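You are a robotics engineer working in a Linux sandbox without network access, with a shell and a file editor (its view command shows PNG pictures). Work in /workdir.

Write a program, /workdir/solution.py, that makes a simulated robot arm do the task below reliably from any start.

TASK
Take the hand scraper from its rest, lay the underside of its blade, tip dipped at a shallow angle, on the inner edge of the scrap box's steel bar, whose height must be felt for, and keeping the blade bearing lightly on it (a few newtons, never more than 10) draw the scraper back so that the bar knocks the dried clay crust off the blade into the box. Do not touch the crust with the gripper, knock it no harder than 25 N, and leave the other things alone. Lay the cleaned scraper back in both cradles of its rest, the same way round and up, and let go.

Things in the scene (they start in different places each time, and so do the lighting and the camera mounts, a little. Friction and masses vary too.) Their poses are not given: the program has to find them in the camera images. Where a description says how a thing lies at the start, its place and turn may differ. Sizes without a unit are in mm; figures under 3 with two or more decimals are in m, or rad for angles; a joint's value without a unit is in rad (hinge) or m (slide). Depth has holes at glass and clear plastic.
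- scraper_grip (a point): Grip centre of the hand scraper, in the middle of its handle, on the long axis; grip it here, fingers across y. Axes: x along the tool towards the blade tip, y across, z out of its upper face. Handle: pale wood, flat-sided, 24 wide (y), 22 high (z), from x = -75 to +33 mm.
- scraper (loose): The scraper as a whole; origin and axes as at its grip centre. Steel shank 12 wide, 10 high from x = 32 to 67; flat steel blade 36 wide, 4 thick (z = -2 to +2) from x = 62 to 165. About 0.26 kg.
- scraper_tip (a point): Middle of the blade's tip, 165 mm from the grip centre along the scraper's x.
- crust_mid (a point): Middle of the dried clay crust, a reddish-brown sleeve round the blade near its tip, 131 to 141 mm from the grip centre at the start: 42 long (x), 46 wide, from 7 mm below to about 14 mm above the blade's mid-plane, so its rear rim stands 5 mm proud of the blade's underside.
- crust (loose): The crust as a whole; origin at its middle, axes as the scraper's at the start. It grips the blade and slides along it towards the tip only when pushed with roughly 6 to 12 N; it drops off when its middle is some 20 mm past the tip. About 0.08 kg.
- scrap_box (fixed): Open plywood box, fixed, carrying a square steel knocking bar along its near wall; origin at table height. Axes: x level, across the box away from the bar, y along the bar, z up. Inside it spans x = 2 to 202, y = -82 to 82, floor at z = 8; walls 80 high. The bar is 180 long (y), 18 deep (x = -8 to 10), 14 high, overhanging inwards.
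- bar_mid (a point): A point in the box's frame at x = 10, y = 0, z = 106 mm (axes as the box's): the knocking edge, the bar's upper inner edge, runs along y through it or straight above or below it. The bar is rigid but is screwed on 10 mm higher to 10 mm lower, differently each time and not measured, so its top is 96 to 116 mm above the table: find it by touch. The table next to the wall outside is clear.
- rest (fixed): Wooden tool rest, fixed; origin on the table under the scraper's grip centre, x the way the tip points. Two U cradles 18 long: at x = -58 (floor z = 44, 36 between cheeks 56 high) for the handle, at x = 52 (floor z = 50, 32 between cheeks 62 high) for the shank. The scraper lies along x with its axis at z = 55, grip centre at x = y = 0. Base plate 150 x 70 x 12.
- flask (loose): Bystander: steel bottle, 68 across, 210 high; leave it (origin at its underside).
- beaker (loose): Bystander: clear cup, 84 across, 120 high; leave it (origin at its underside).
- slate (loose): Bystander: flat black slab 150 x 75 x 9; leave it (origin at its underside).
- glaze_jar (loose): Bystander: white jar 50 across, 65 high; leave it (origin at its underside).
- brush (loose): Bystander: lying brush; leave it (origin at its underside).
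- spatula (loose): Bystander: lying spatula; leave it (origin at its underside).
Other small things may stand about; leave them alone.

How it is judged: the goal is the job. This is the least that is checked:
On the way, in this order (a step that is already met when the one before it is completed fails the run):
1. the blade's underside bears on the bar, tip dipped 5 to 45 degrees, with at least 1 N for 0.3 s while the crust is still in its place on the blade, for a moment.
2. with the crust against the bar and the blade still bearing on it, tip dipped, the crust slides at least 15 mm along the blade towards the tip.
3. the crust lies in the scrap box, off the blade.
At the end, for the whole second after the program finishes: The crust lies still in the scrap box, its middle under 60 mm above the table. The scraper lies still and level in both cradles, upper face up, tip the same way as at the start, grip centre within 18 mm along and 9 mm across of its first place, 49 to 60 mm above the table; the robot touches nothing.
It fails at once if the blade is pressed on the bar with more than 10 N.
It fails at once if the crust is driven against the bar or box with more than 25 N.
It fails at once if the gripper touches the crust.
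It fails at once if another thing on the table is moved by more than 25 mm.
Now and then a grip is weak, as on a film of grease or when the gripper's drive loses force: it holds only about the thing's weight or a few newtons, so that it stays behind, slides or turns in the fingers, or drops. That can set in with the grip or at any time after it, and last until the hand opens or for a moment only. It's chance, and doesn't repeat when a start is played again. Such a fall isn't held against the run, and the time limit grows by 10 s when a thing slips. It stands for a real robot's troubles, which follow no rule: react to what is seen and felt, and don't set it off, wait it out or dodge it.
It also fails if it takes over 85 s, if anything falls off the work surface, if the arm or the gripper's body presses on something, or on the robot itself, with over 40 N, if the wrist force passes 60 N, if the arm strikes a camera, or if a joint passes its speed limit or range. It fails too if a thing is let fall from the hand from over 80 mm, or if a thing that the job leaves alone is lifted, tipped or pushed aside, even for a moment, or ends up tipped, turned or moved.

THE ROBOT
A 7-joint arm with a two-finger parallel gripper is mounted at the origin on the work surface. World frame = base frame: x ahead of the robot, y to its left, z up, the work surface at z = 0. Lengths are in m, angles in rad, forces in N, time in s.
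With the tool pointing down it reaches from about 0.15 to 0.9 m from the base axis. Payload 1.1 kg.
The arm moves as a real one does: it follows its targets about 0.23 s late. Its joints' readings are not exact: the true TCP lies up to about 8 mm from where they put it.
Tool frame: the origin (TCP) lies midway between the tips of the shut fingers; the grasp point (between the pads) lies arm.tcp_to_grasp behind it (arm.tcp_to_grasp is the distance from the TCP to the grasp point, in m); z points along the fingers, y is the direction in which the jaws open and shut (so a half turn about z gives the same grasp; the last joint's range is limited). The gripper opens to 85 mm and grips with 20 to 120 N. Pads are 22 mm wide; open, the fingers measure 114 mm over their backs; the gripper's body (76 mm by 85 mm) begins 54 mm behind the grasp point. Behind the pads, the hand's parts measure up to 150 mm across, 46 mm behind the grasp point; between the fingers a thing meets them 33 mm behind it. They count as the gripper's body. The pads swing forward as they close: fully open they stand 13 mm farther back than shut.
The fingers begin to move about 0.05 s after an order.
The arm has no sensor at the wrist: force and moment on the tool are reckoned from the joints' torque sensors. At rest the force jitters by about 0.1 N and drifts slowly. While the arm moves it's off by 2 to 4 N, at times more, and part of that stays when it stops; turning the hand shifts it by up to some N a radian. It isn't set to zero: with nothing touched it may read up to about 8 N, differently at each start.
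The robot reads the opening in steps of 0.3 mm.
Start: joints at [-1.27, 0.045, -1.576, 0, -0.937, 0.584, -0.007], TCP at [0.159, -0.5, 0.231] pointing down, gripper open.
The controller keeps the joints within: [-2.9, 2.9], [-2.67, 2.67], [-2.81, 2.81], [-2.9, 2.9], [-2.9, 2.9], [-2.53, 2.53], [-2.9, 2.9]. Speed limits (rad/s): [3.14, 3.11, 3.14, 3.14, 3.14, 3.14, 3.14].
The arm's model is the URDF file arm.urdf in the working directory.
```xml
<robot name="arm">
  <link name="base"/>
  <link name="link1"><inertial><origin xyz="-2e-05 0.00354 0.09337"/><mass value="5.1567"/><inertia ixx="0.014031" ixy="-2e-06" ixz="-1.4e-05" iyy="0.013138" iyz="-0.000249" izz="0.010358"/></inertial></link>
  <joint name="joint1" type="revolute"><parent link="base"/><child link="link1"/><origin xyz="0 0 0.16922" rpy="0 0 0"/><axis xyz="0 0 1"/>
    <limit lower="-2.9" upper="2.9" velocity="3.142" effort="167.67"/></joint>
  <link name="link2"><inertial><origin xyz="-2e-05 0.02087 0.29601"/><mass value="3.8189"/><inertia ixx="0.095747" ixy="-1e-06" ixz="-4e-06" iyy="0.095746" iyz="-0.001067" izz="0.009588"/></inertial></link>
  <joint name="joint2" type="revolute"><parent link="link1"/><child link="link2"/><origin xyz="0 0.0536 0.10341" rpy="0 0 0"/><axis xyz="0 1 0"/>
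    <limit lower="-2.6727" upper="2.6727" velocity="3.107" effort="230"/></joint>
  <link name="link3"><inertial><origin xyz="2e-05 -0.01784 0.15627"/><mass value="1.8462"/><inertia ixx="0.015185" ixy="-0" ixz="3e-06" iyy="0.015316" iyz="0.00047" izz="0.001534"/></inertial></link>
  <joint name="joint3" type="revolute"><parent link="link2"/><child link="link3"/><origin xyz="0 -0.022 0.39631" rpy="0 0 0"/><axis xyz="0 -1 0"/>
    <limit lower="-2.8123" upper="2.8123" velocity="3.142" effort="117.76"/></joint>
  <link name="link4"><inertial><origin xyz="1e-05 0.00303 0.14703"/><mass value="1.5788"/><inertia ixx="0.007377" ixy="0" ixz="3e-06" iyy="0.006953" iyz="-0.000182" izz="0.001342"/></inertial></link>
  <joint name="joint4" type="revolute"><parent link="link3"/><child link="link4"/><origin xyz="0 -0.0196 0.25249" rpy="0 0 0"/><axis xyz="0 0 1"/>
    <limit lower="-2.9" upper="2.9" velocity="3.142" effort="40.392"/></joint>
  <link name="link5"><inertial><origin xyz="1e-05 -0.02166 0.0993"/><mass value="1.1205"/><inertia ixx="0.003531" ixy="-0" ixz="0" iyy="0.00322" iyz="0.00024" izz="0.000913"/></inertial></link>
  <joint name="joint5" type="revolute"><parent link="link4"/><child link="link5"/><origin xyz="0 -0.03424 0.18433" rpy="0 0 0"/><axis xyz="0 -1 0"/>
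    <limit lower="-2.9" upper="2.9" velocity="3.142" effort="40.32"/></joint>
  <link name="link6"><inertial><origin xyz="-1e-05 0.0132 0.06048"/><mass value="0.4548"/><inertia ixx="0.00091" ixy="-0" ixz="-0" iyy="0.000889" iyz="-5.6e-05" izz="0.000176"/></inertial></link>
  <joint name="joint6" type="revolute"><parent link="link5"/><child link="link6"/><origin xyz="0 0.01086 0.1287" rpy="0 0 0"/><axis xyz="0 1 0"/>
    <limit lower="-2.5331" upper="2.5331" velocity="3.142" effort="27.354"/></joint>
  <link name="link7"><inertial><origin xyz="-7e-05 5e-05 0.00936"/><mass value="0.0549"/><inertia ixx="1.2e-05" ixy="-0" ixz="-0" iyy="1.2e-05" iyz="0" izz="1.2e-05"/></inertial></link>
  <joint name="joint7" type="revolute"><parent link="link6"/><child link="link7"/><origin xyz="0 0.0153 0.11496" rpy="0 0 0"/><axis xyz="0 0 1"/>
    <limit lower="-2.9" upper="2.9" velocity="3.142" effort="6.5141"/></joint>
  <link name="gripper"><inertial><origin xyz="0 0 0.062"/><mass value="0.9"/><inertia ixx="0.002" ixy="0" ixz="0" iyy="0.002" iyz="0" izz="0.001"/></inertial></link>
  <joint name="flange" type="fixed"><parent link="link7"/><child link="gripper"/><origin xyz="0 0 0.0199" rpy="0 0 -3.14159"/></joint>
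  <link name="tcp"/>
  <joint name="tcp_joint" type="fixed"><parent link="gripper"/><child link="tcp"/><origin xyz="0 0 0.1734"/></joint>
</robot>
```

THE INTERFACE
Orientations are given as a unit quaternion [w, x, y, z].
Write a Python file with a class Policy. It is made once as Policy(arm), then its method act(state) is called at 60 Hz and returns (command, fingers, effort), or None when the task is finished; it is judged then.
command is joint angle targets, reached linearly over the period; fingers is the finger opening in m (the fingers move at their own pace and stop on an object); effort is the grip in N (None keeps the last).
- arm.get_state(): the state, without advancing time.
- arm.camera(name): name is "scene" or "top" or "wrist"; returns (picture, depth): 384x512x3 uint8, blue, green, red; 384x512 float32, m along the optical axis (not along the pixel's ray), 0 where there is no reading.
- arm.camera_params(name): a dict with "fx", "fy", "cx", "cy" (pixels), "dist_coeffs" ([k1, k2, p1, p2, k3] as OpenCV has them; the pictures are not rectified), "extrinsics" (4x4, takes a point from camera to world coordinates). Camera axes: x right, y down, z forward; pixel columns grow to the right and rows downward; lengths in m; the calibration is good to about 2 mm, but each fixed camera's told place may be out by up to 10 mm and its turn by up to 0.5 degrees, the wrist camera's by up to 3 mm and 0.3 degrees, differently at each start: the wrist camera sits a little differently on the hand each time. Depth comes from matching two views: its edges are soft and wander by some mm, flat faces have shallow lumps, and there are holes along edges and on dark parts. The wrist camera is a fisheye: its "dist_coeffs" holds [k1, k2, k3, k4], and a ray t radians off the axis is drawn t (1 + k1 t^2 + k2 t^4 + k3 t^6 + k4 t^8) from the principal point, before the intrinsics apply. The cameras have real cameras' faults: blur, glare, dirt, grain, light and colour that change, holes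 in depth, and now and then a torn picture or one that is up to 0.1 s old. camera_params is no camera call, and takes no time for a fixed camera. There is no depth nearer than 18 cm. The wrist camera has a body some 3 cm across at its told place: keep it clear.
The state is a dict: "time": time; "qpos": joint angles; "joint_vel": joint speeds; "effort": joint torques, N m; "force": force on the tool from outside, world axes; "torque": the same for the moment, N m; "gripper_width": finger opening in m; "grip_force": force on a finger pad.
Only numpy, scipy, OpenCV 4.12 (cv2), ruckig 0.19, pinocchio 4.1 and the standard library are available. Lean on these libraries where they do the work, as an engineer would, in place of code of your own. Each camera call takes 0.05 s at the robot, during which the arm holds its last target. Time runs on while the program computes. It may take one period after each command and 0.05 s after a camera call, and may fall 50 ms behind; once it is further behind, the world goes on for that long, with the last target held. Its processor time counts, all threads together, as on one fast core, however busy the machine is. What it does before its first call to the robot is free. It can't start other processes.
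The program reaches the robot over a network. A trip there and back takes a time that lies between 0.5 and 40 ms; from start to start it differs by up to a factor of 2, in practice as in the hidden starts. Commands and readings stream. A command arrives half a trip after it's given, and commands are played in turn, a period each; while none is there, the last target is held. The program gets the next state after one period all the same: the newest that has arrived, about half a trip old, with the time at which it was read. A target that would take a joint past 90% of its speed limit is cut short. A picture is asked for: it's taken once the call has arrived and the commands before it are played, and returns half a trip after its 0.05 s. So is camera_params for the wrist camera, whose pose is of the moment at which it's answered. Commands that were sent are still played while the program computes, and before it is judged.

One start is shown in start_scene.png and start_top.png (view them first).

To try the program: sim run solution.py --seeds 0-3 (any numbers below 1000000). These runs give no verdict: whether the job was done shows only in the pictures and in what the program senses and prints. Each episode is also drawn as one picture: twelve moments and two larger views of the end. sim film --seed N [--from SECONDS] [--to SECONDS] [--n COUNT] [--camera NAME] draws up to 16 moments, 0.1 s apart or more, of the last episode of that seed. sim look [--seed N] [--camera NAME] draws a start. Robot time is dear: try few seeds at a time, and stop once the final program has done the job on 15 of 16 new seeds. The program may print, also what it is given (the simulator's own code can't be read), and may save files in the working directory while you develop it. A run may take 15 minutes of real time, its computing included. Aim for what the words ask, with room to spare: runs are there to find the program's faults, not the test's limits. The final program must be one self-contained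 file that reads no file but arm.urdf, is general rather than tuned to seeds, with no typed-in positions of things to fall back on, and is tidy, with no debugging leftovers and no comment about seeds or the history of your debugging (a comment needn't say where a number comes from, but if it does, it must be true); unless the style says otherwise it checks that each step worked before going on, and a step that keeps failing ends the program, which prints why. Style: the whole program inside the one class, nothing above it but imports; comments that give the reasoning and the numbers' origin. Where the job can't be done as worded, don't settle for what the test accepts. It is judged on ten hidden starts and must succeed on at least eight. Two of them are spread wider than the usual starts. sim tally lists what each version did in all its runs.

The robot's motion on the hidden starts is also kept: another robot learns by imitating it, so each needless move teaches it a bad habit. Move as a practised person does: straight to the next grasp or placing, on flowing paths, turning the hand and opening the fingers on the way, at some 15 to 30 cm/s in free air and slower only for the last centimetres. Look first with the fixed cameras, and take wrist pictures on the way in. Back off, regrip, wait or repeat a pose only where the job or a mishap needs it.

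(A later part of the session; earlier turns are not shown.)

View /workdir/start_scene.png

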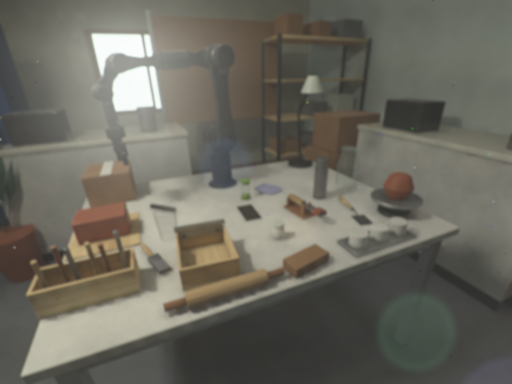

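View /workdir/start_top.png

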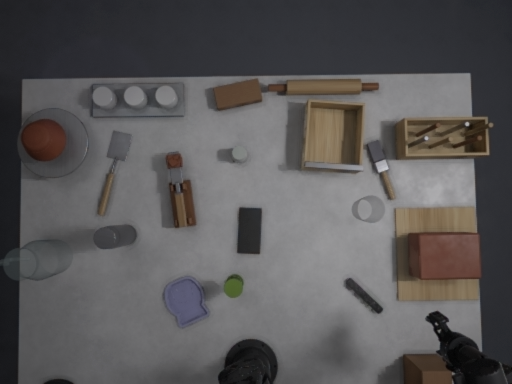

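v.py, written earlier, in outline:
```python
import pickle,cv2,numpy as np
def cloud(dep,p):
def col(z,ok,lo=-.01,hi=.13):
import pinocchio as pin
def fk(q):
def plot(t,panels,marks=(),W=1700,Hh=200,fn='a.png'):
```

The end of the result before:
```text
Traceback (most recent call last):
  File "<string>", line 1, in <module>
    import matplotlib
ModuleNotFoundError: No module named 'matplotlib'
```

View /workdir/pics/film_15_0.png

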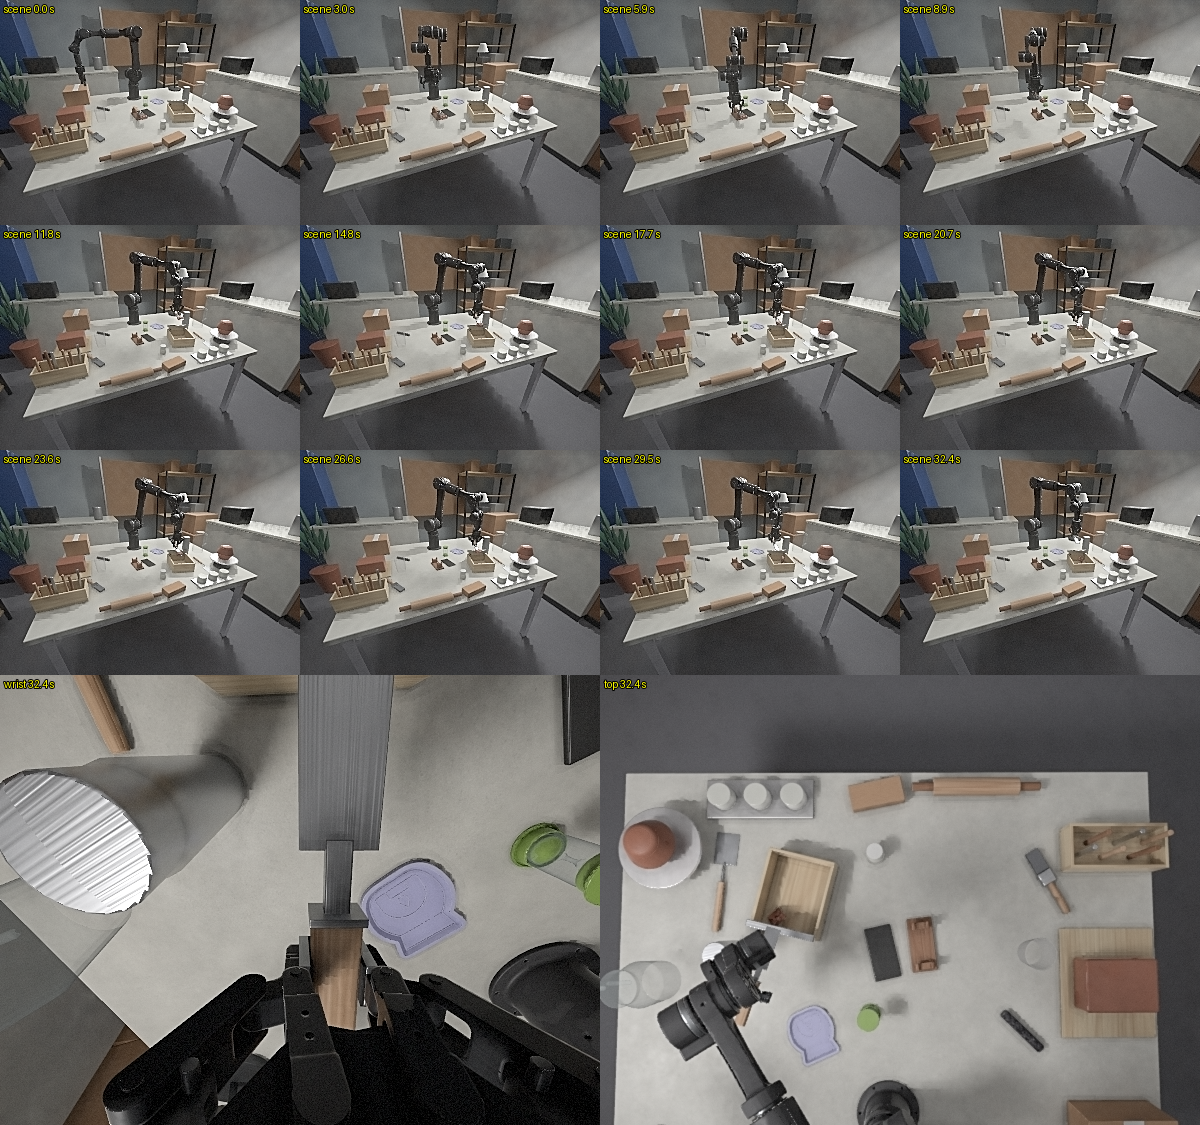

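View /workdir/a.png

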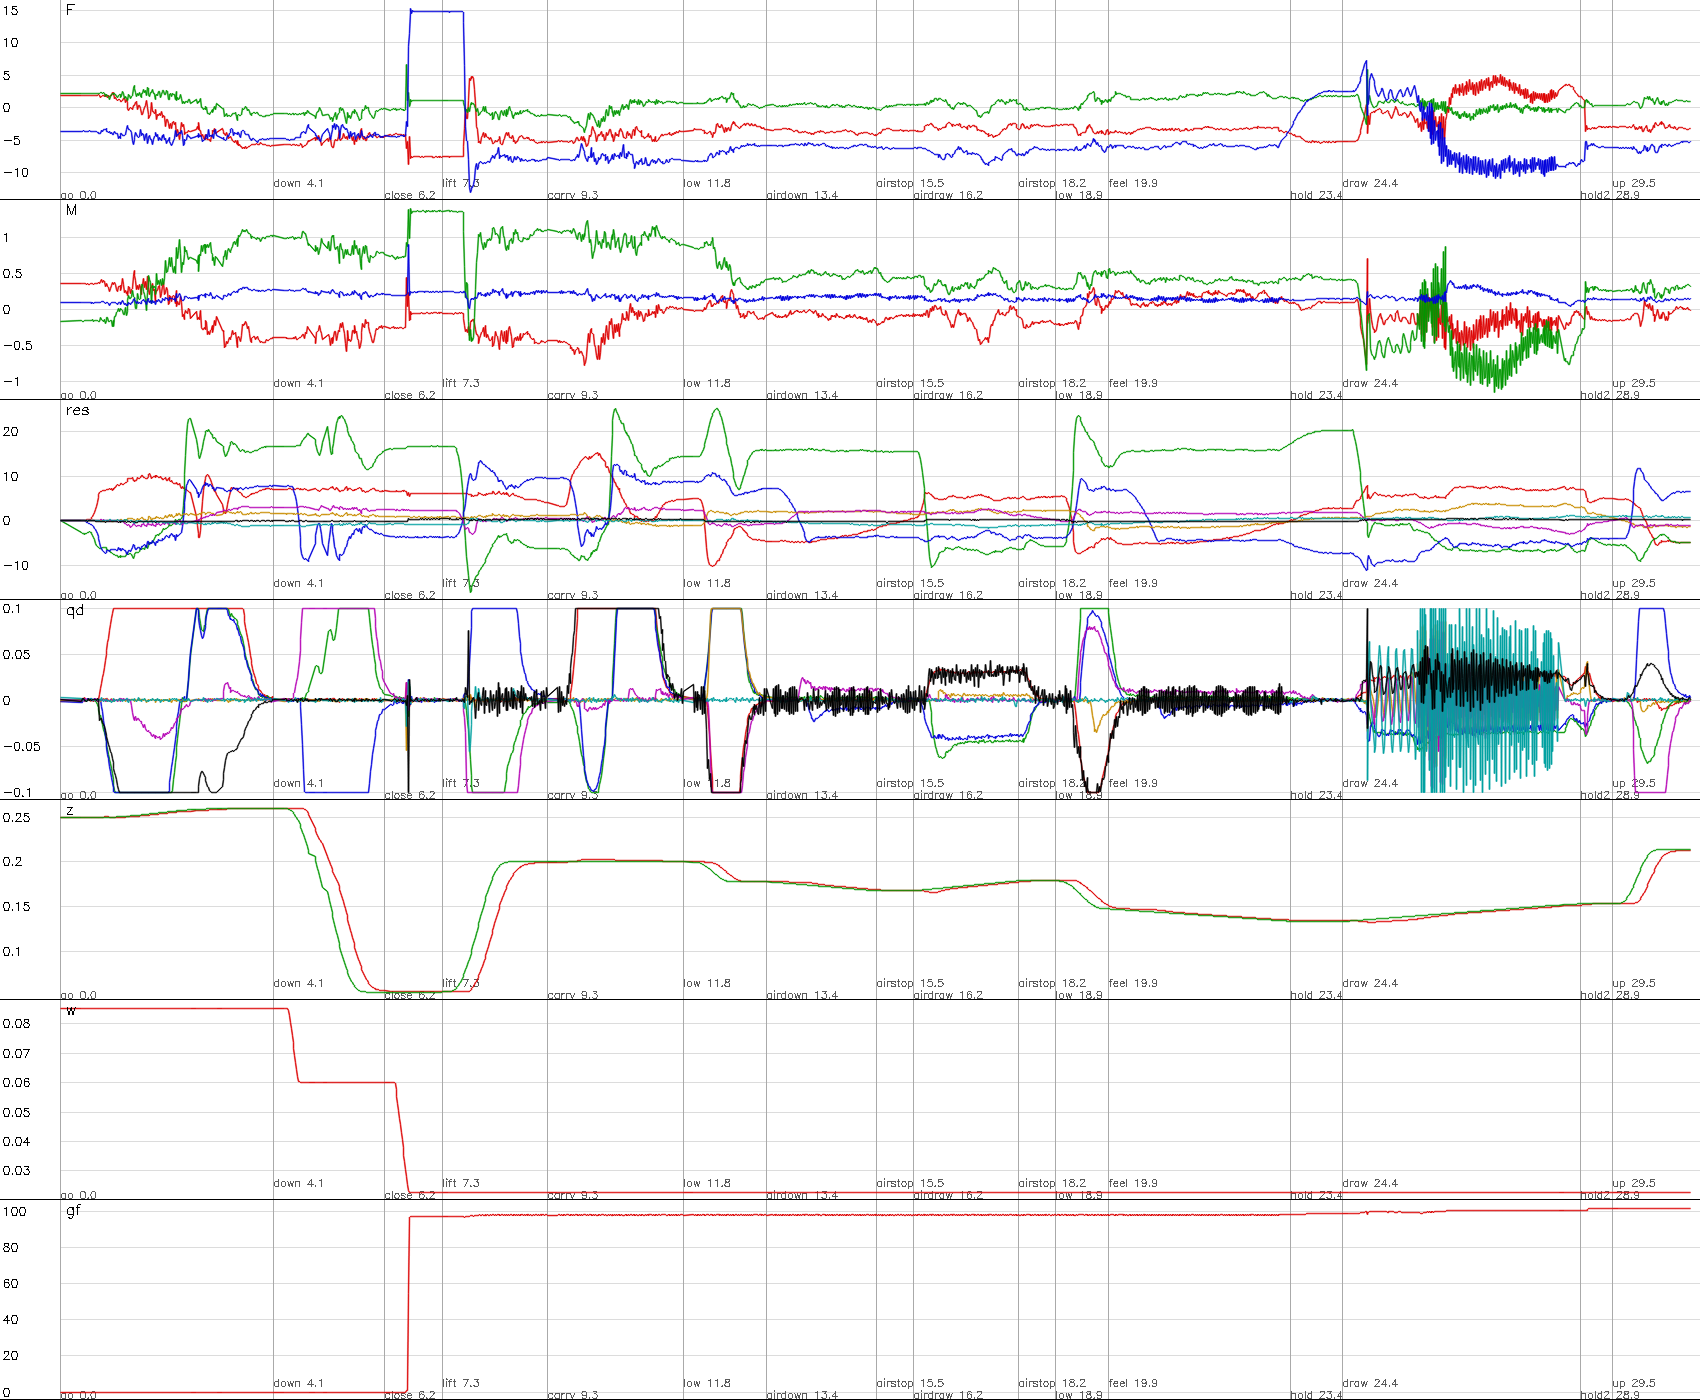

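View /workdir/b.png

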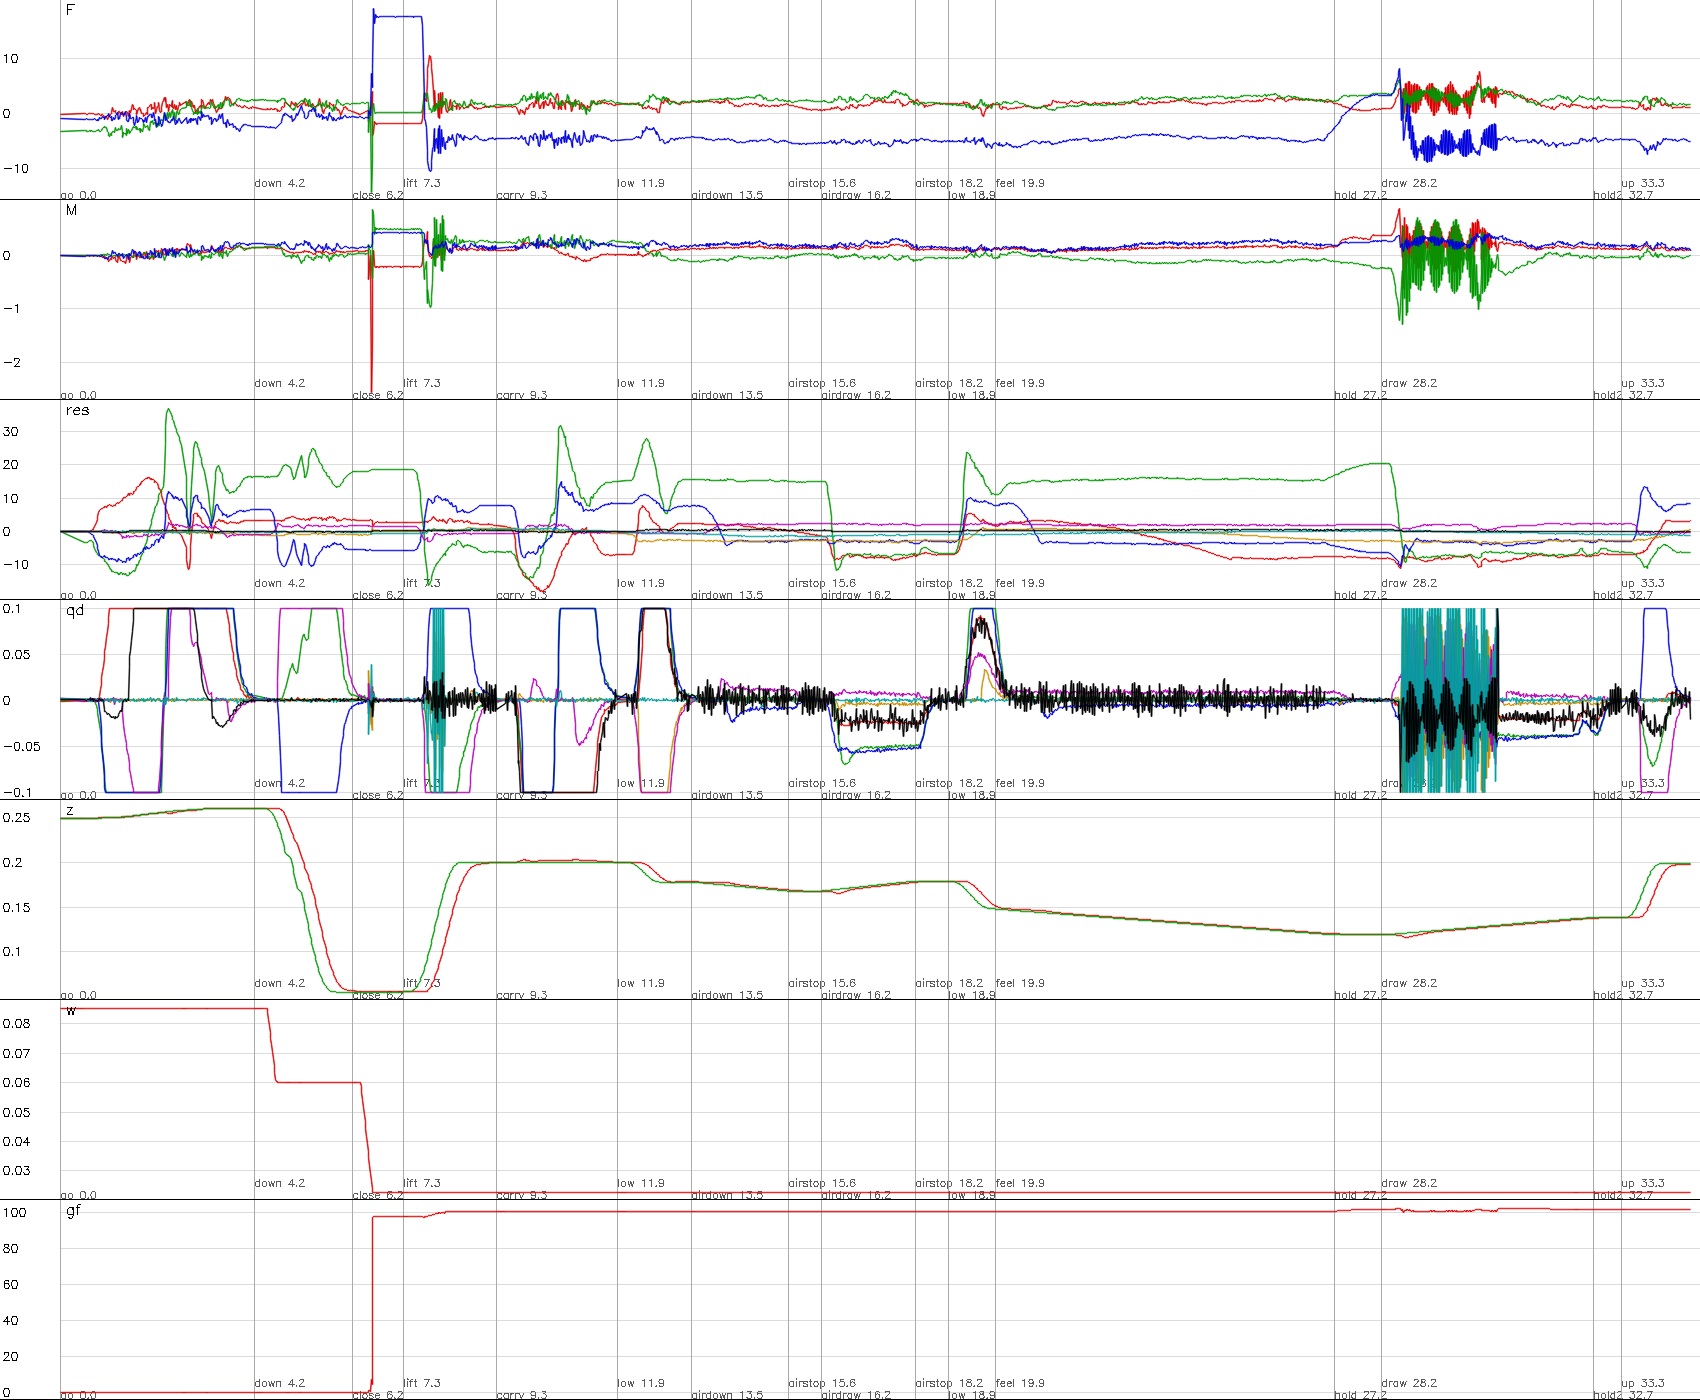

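```bash
cd /workdir; cat > z.py <<'E'
from v import *
import sys
for h,fn in zip(H[:3],['a.png','b.png','c.png']):
  e,A=load(h);t=A['time'];B=e['info']['B'];th=np.radians(13)
  u=np.array([np.cos(B[2]),np.sin(B[2]),0]);ax=u*np.cos(th)-[0,0,np.sin(th)];n=u*np.sin(th)+[0,0,np.cos(th)];y=np.cross(n,ax);R=np.c_[ax,y,n]
  i1=np.where(A['ph']=='hold')[0][0];k=slice(i1-70,np.where(A['ph']=='up')[0][0]);i0=slice(i1-60,i1-40)
  f=(A['force']-A['force'][i0].mean(0))@R;m=(A['torque']-A['torque'][i0].mean(0))@R
  p=(A['p']-A['cmd'][i1,:3])@R*1e3;c=(A['cmd'][:,:3]-A['cmd'][i1,:3])@R*1e3
  pitch=np.degrees(-np.arcsin(A['T'][:,2,0]))
  plot(t[k],[('F',f[k]),('M',m[k]),('n',np.c_[p[k,2],c[k,2],p[k,2]-np.radians(pitch[k]-13)*100]),('x',np.c_[p[k,0],c[k,0]]),('pitch',pitch[k]),('dq',(A['qc']-A['qpos'])[k])],A['marks'],fn=fn)
  print(A['gripper_width'][-1],A['qc'][i1])
E
python3 z.py
```

View /workdir/a.png

View /workdir/c.png

```text
0.022839 [ 0.4897  0.2496 -1.6061  0.1552 -0.87    0.5844  0.7204]
0.022839 [-0.4369  0.4372 -1.3984 -0.138  -0.9035  0.5844 -0.6311]
0.022839 [ 0.4746  0.3135 -1.528   0.1448 -0.8925  0.5844  0.6664]
```

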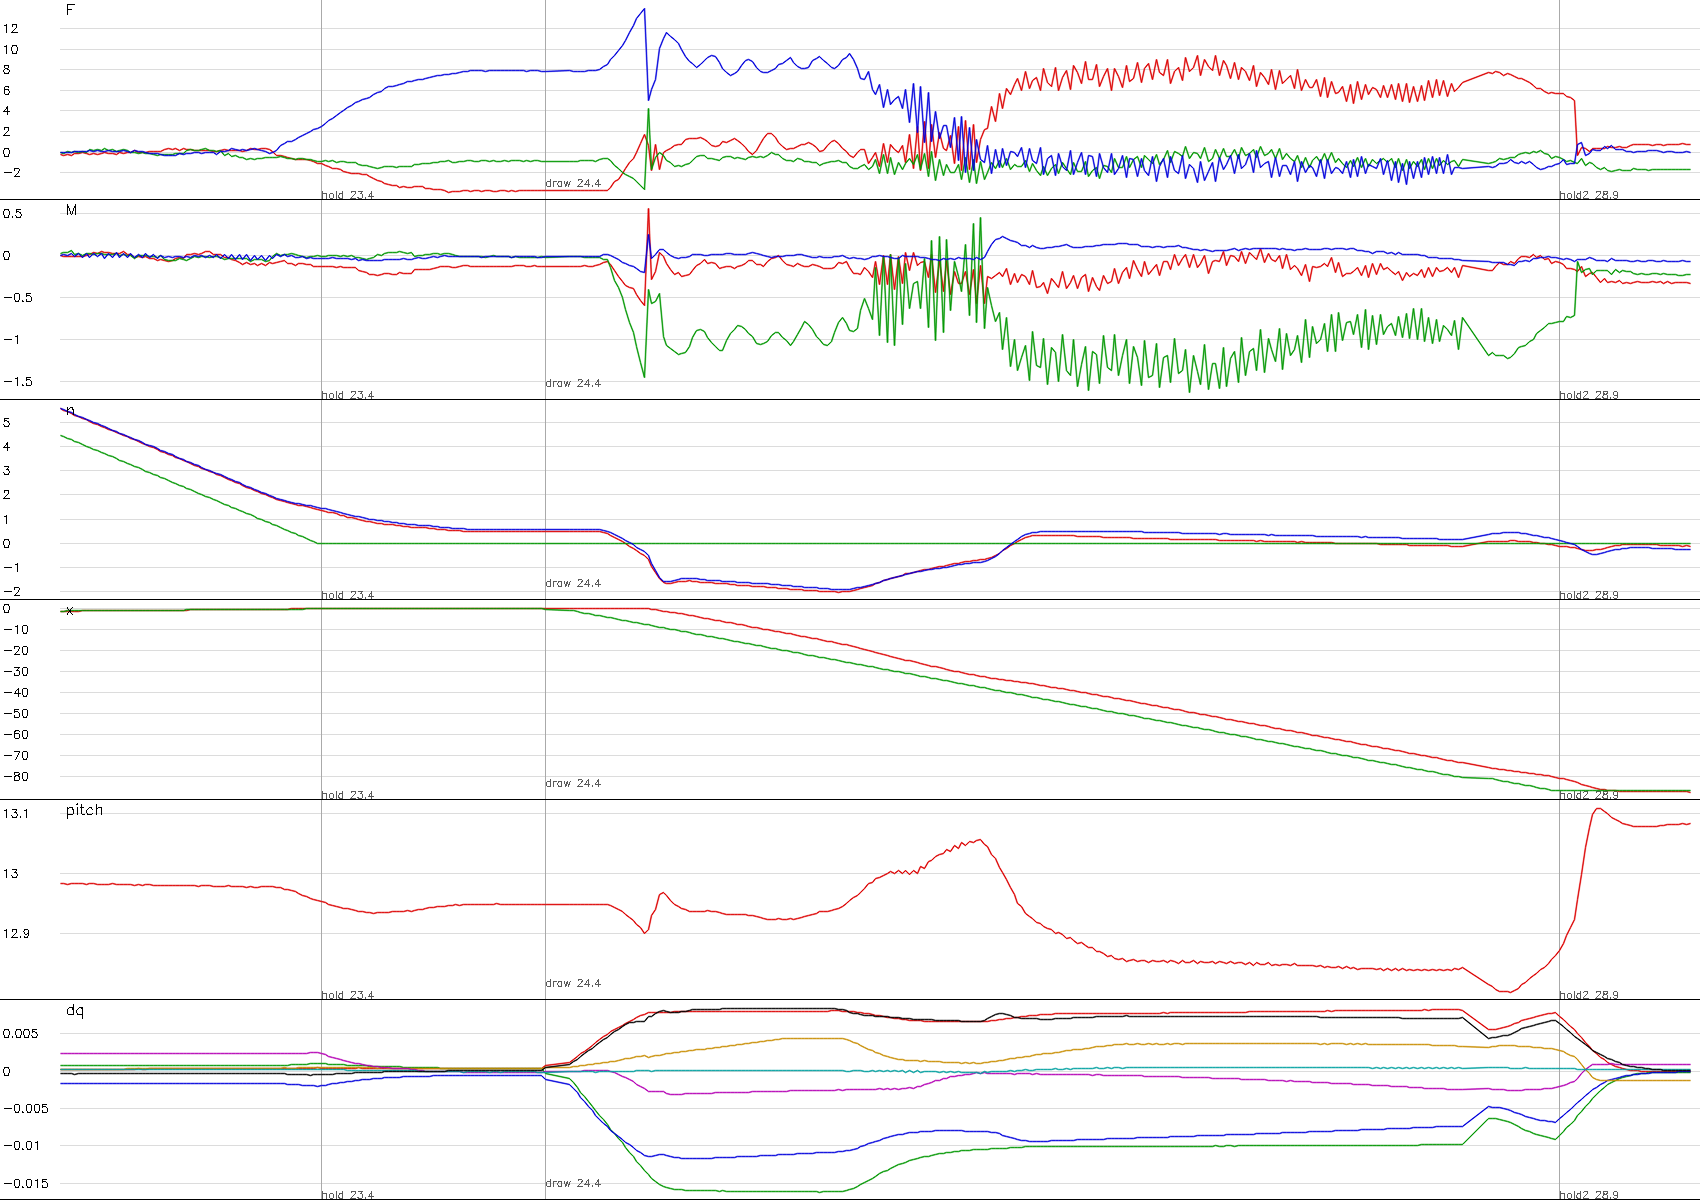

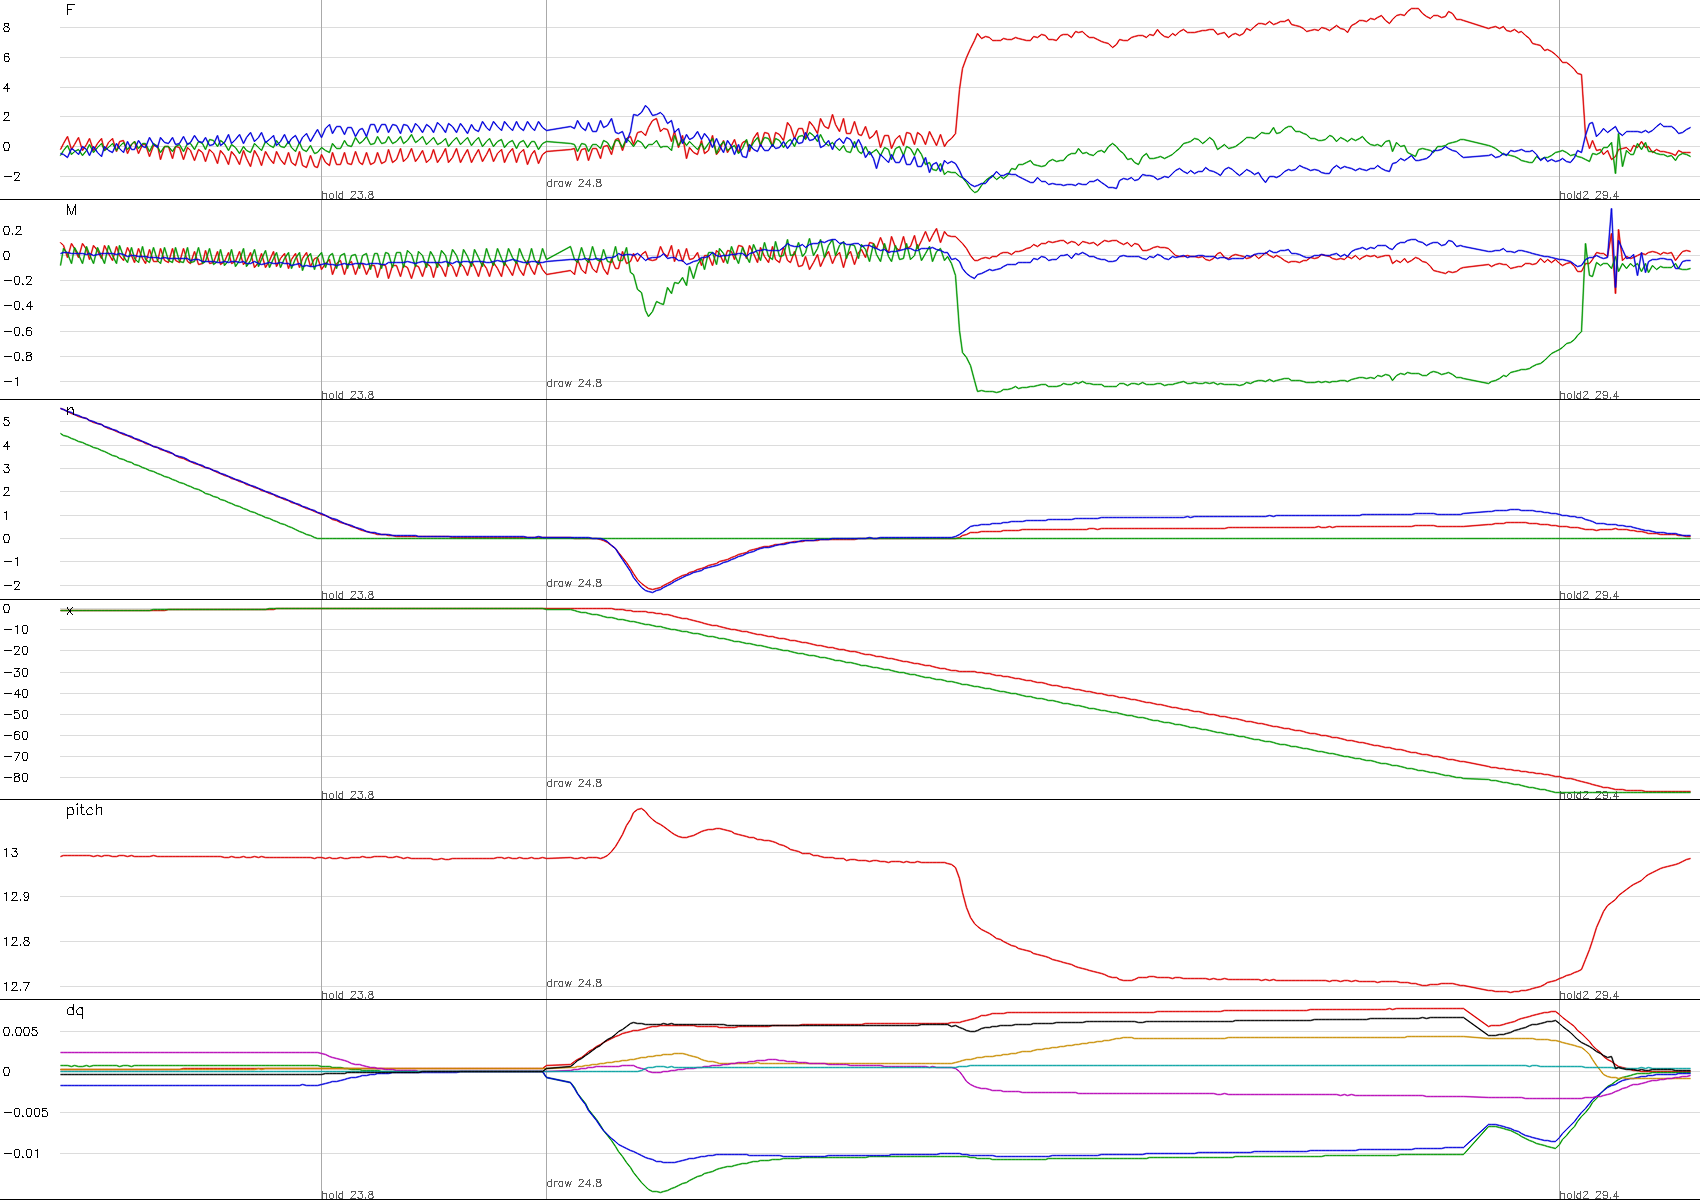

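```bash
cd /workdir; cat >> v.py <<'E'
def wrays(p):
    v,u=np.mgrid[:384,:512].astype('f4')
    n=cv2.fisheye.undistortPoints(np.stack([u,v],-1).reshape(-1,1,2),np.array([[p['fx'],0,p['cx']],[0,p['fy'],p['cy']],[0,0,1]]),np.asarray(p['dist_coeffs'],float)).reshape(384,512,2)
    return np.dstack([n,np.ones((384,512))])
E
python3 -c "
from v import *
rows=[]
for h in H[:3]:
  e,A=load(h);X=np.linalg.inv(fk(e['info']['q0']))@e['info']['wp']['extrinsics'];r=wrays(e['info']['wp'])
  P={p['tag']:p for p in e['pics'] if p['c']=='wrist'}
  rows.append(np.hstack([P[k]['im'][0] for k in ['hov','bar','touch','end']]))
  o=[]
  for k in ['hov','desc','bar','bar2']:
    T=fk(P[k]['st']['qpos'])@X;d=P[k]['im'][1];W=(r*d[...,None])@T[:3,:3].T+T[:3,3];o.append(col(W[...,2],d>0))
  rows.append(np.hstack(o))
  print([(p['tag'],round(p['st']['time']-p['t0'],3)) for p in e['pics']])
cv2.imwrite('a.png',cv2.resize(np.vstack(rows),None,fx=.8,fy=.8,interpolation=cv2.INTER_AREA))
"
```

View /workdir/a.png

```text
[('mov', 0.1), ('mov', 0.092), ('hov', 0.1), ('hov', 0.183), ('desc', 0.1), ('desc', 0.092), ('open', 0.1), ('shut', 0.092), ('lift', 0.1), ('lift', 0.183), ('bar', 0.1), ('bar', 0.183), ('bar2', 0.1), ('touch', 0.092), ('draw', 0.1), ('end', 0.092), ('up', 0.1)]
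[('mov', 0.083), ('mov', 0.083), ('hov', 0.092), ('hov', 0.175), ('desc', 0.092), ('desc', 0.083), ('open', 0.083), ('shut', 0.092), ('lift', 0.083), ('lift', 0.175), ('bar', 0.083), ('bar', 0.175), ('bar2', 0.083), ('touch', 0.083), ('draw', 0.092), ('end', 0.083), ('up', 0.092)]
[('mov', 0.092), ('mov', 0.1), ('hov', 0.1), ('hov', 0.183), ('desc', 0.092), ('desc', 0.092), ('open', 0.1), ('shut', 0.1), ('lift', 0.092), ('lift', 0.183), ('bar', 0.092), ('bar', 0.183), ('bar2', 0.1), ('touch', 0.092), ('draw', 0.092), ('end', 0.092), ('up', 0.1)]
```

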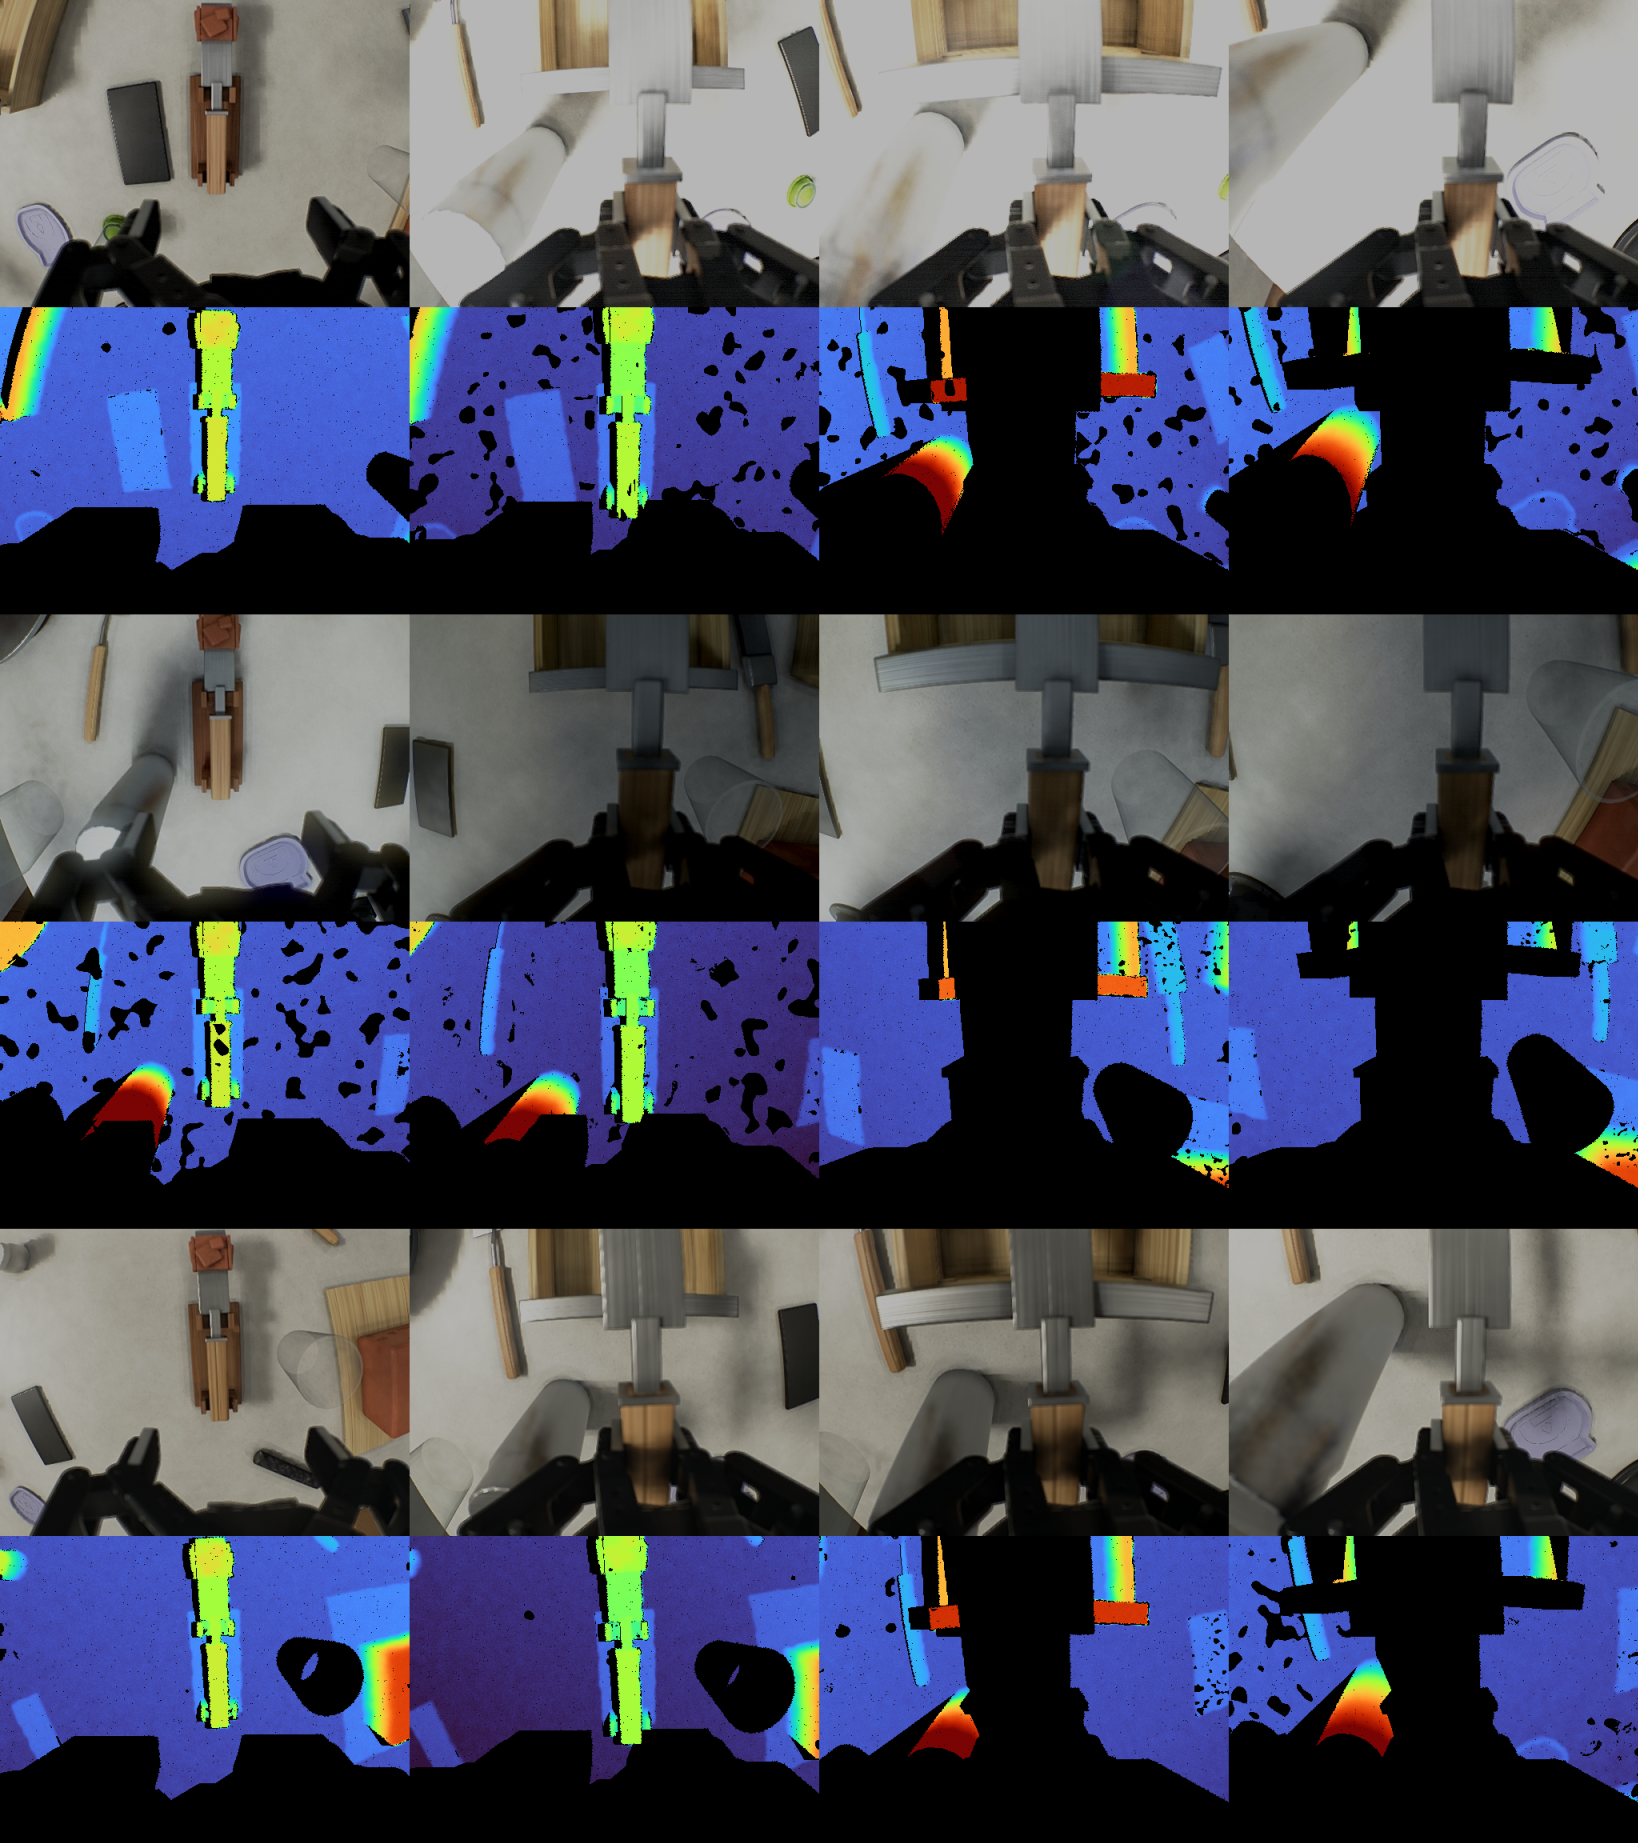

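View /workdir/b.png

```bash
cd /workdir; sim film --seed 1 --from 28 --to 33 --n 12 --camera top; sim film --seed 1 --camera xx
```

View /workdir/pics/film_15_1.png

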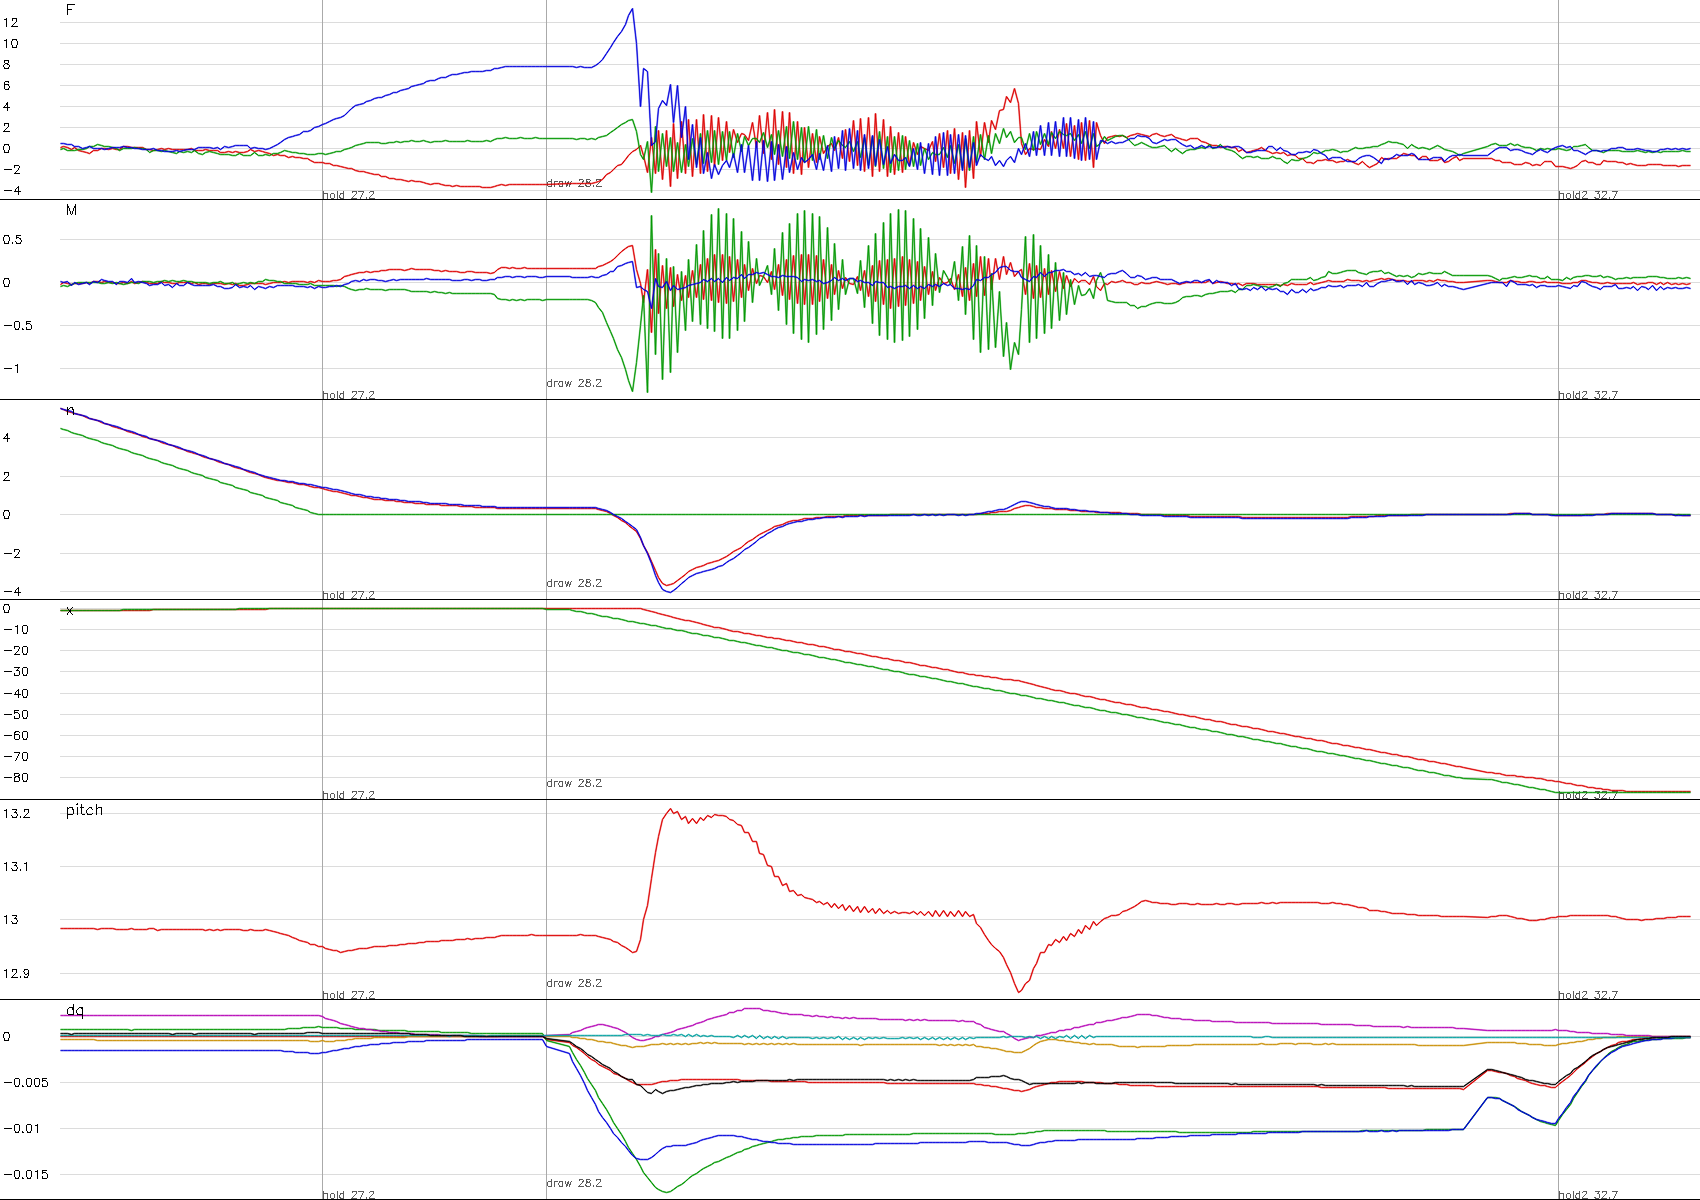

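```text
picture: /workdir/pics/part_0_1.png
refused: cameras: scene, top, wrist
```

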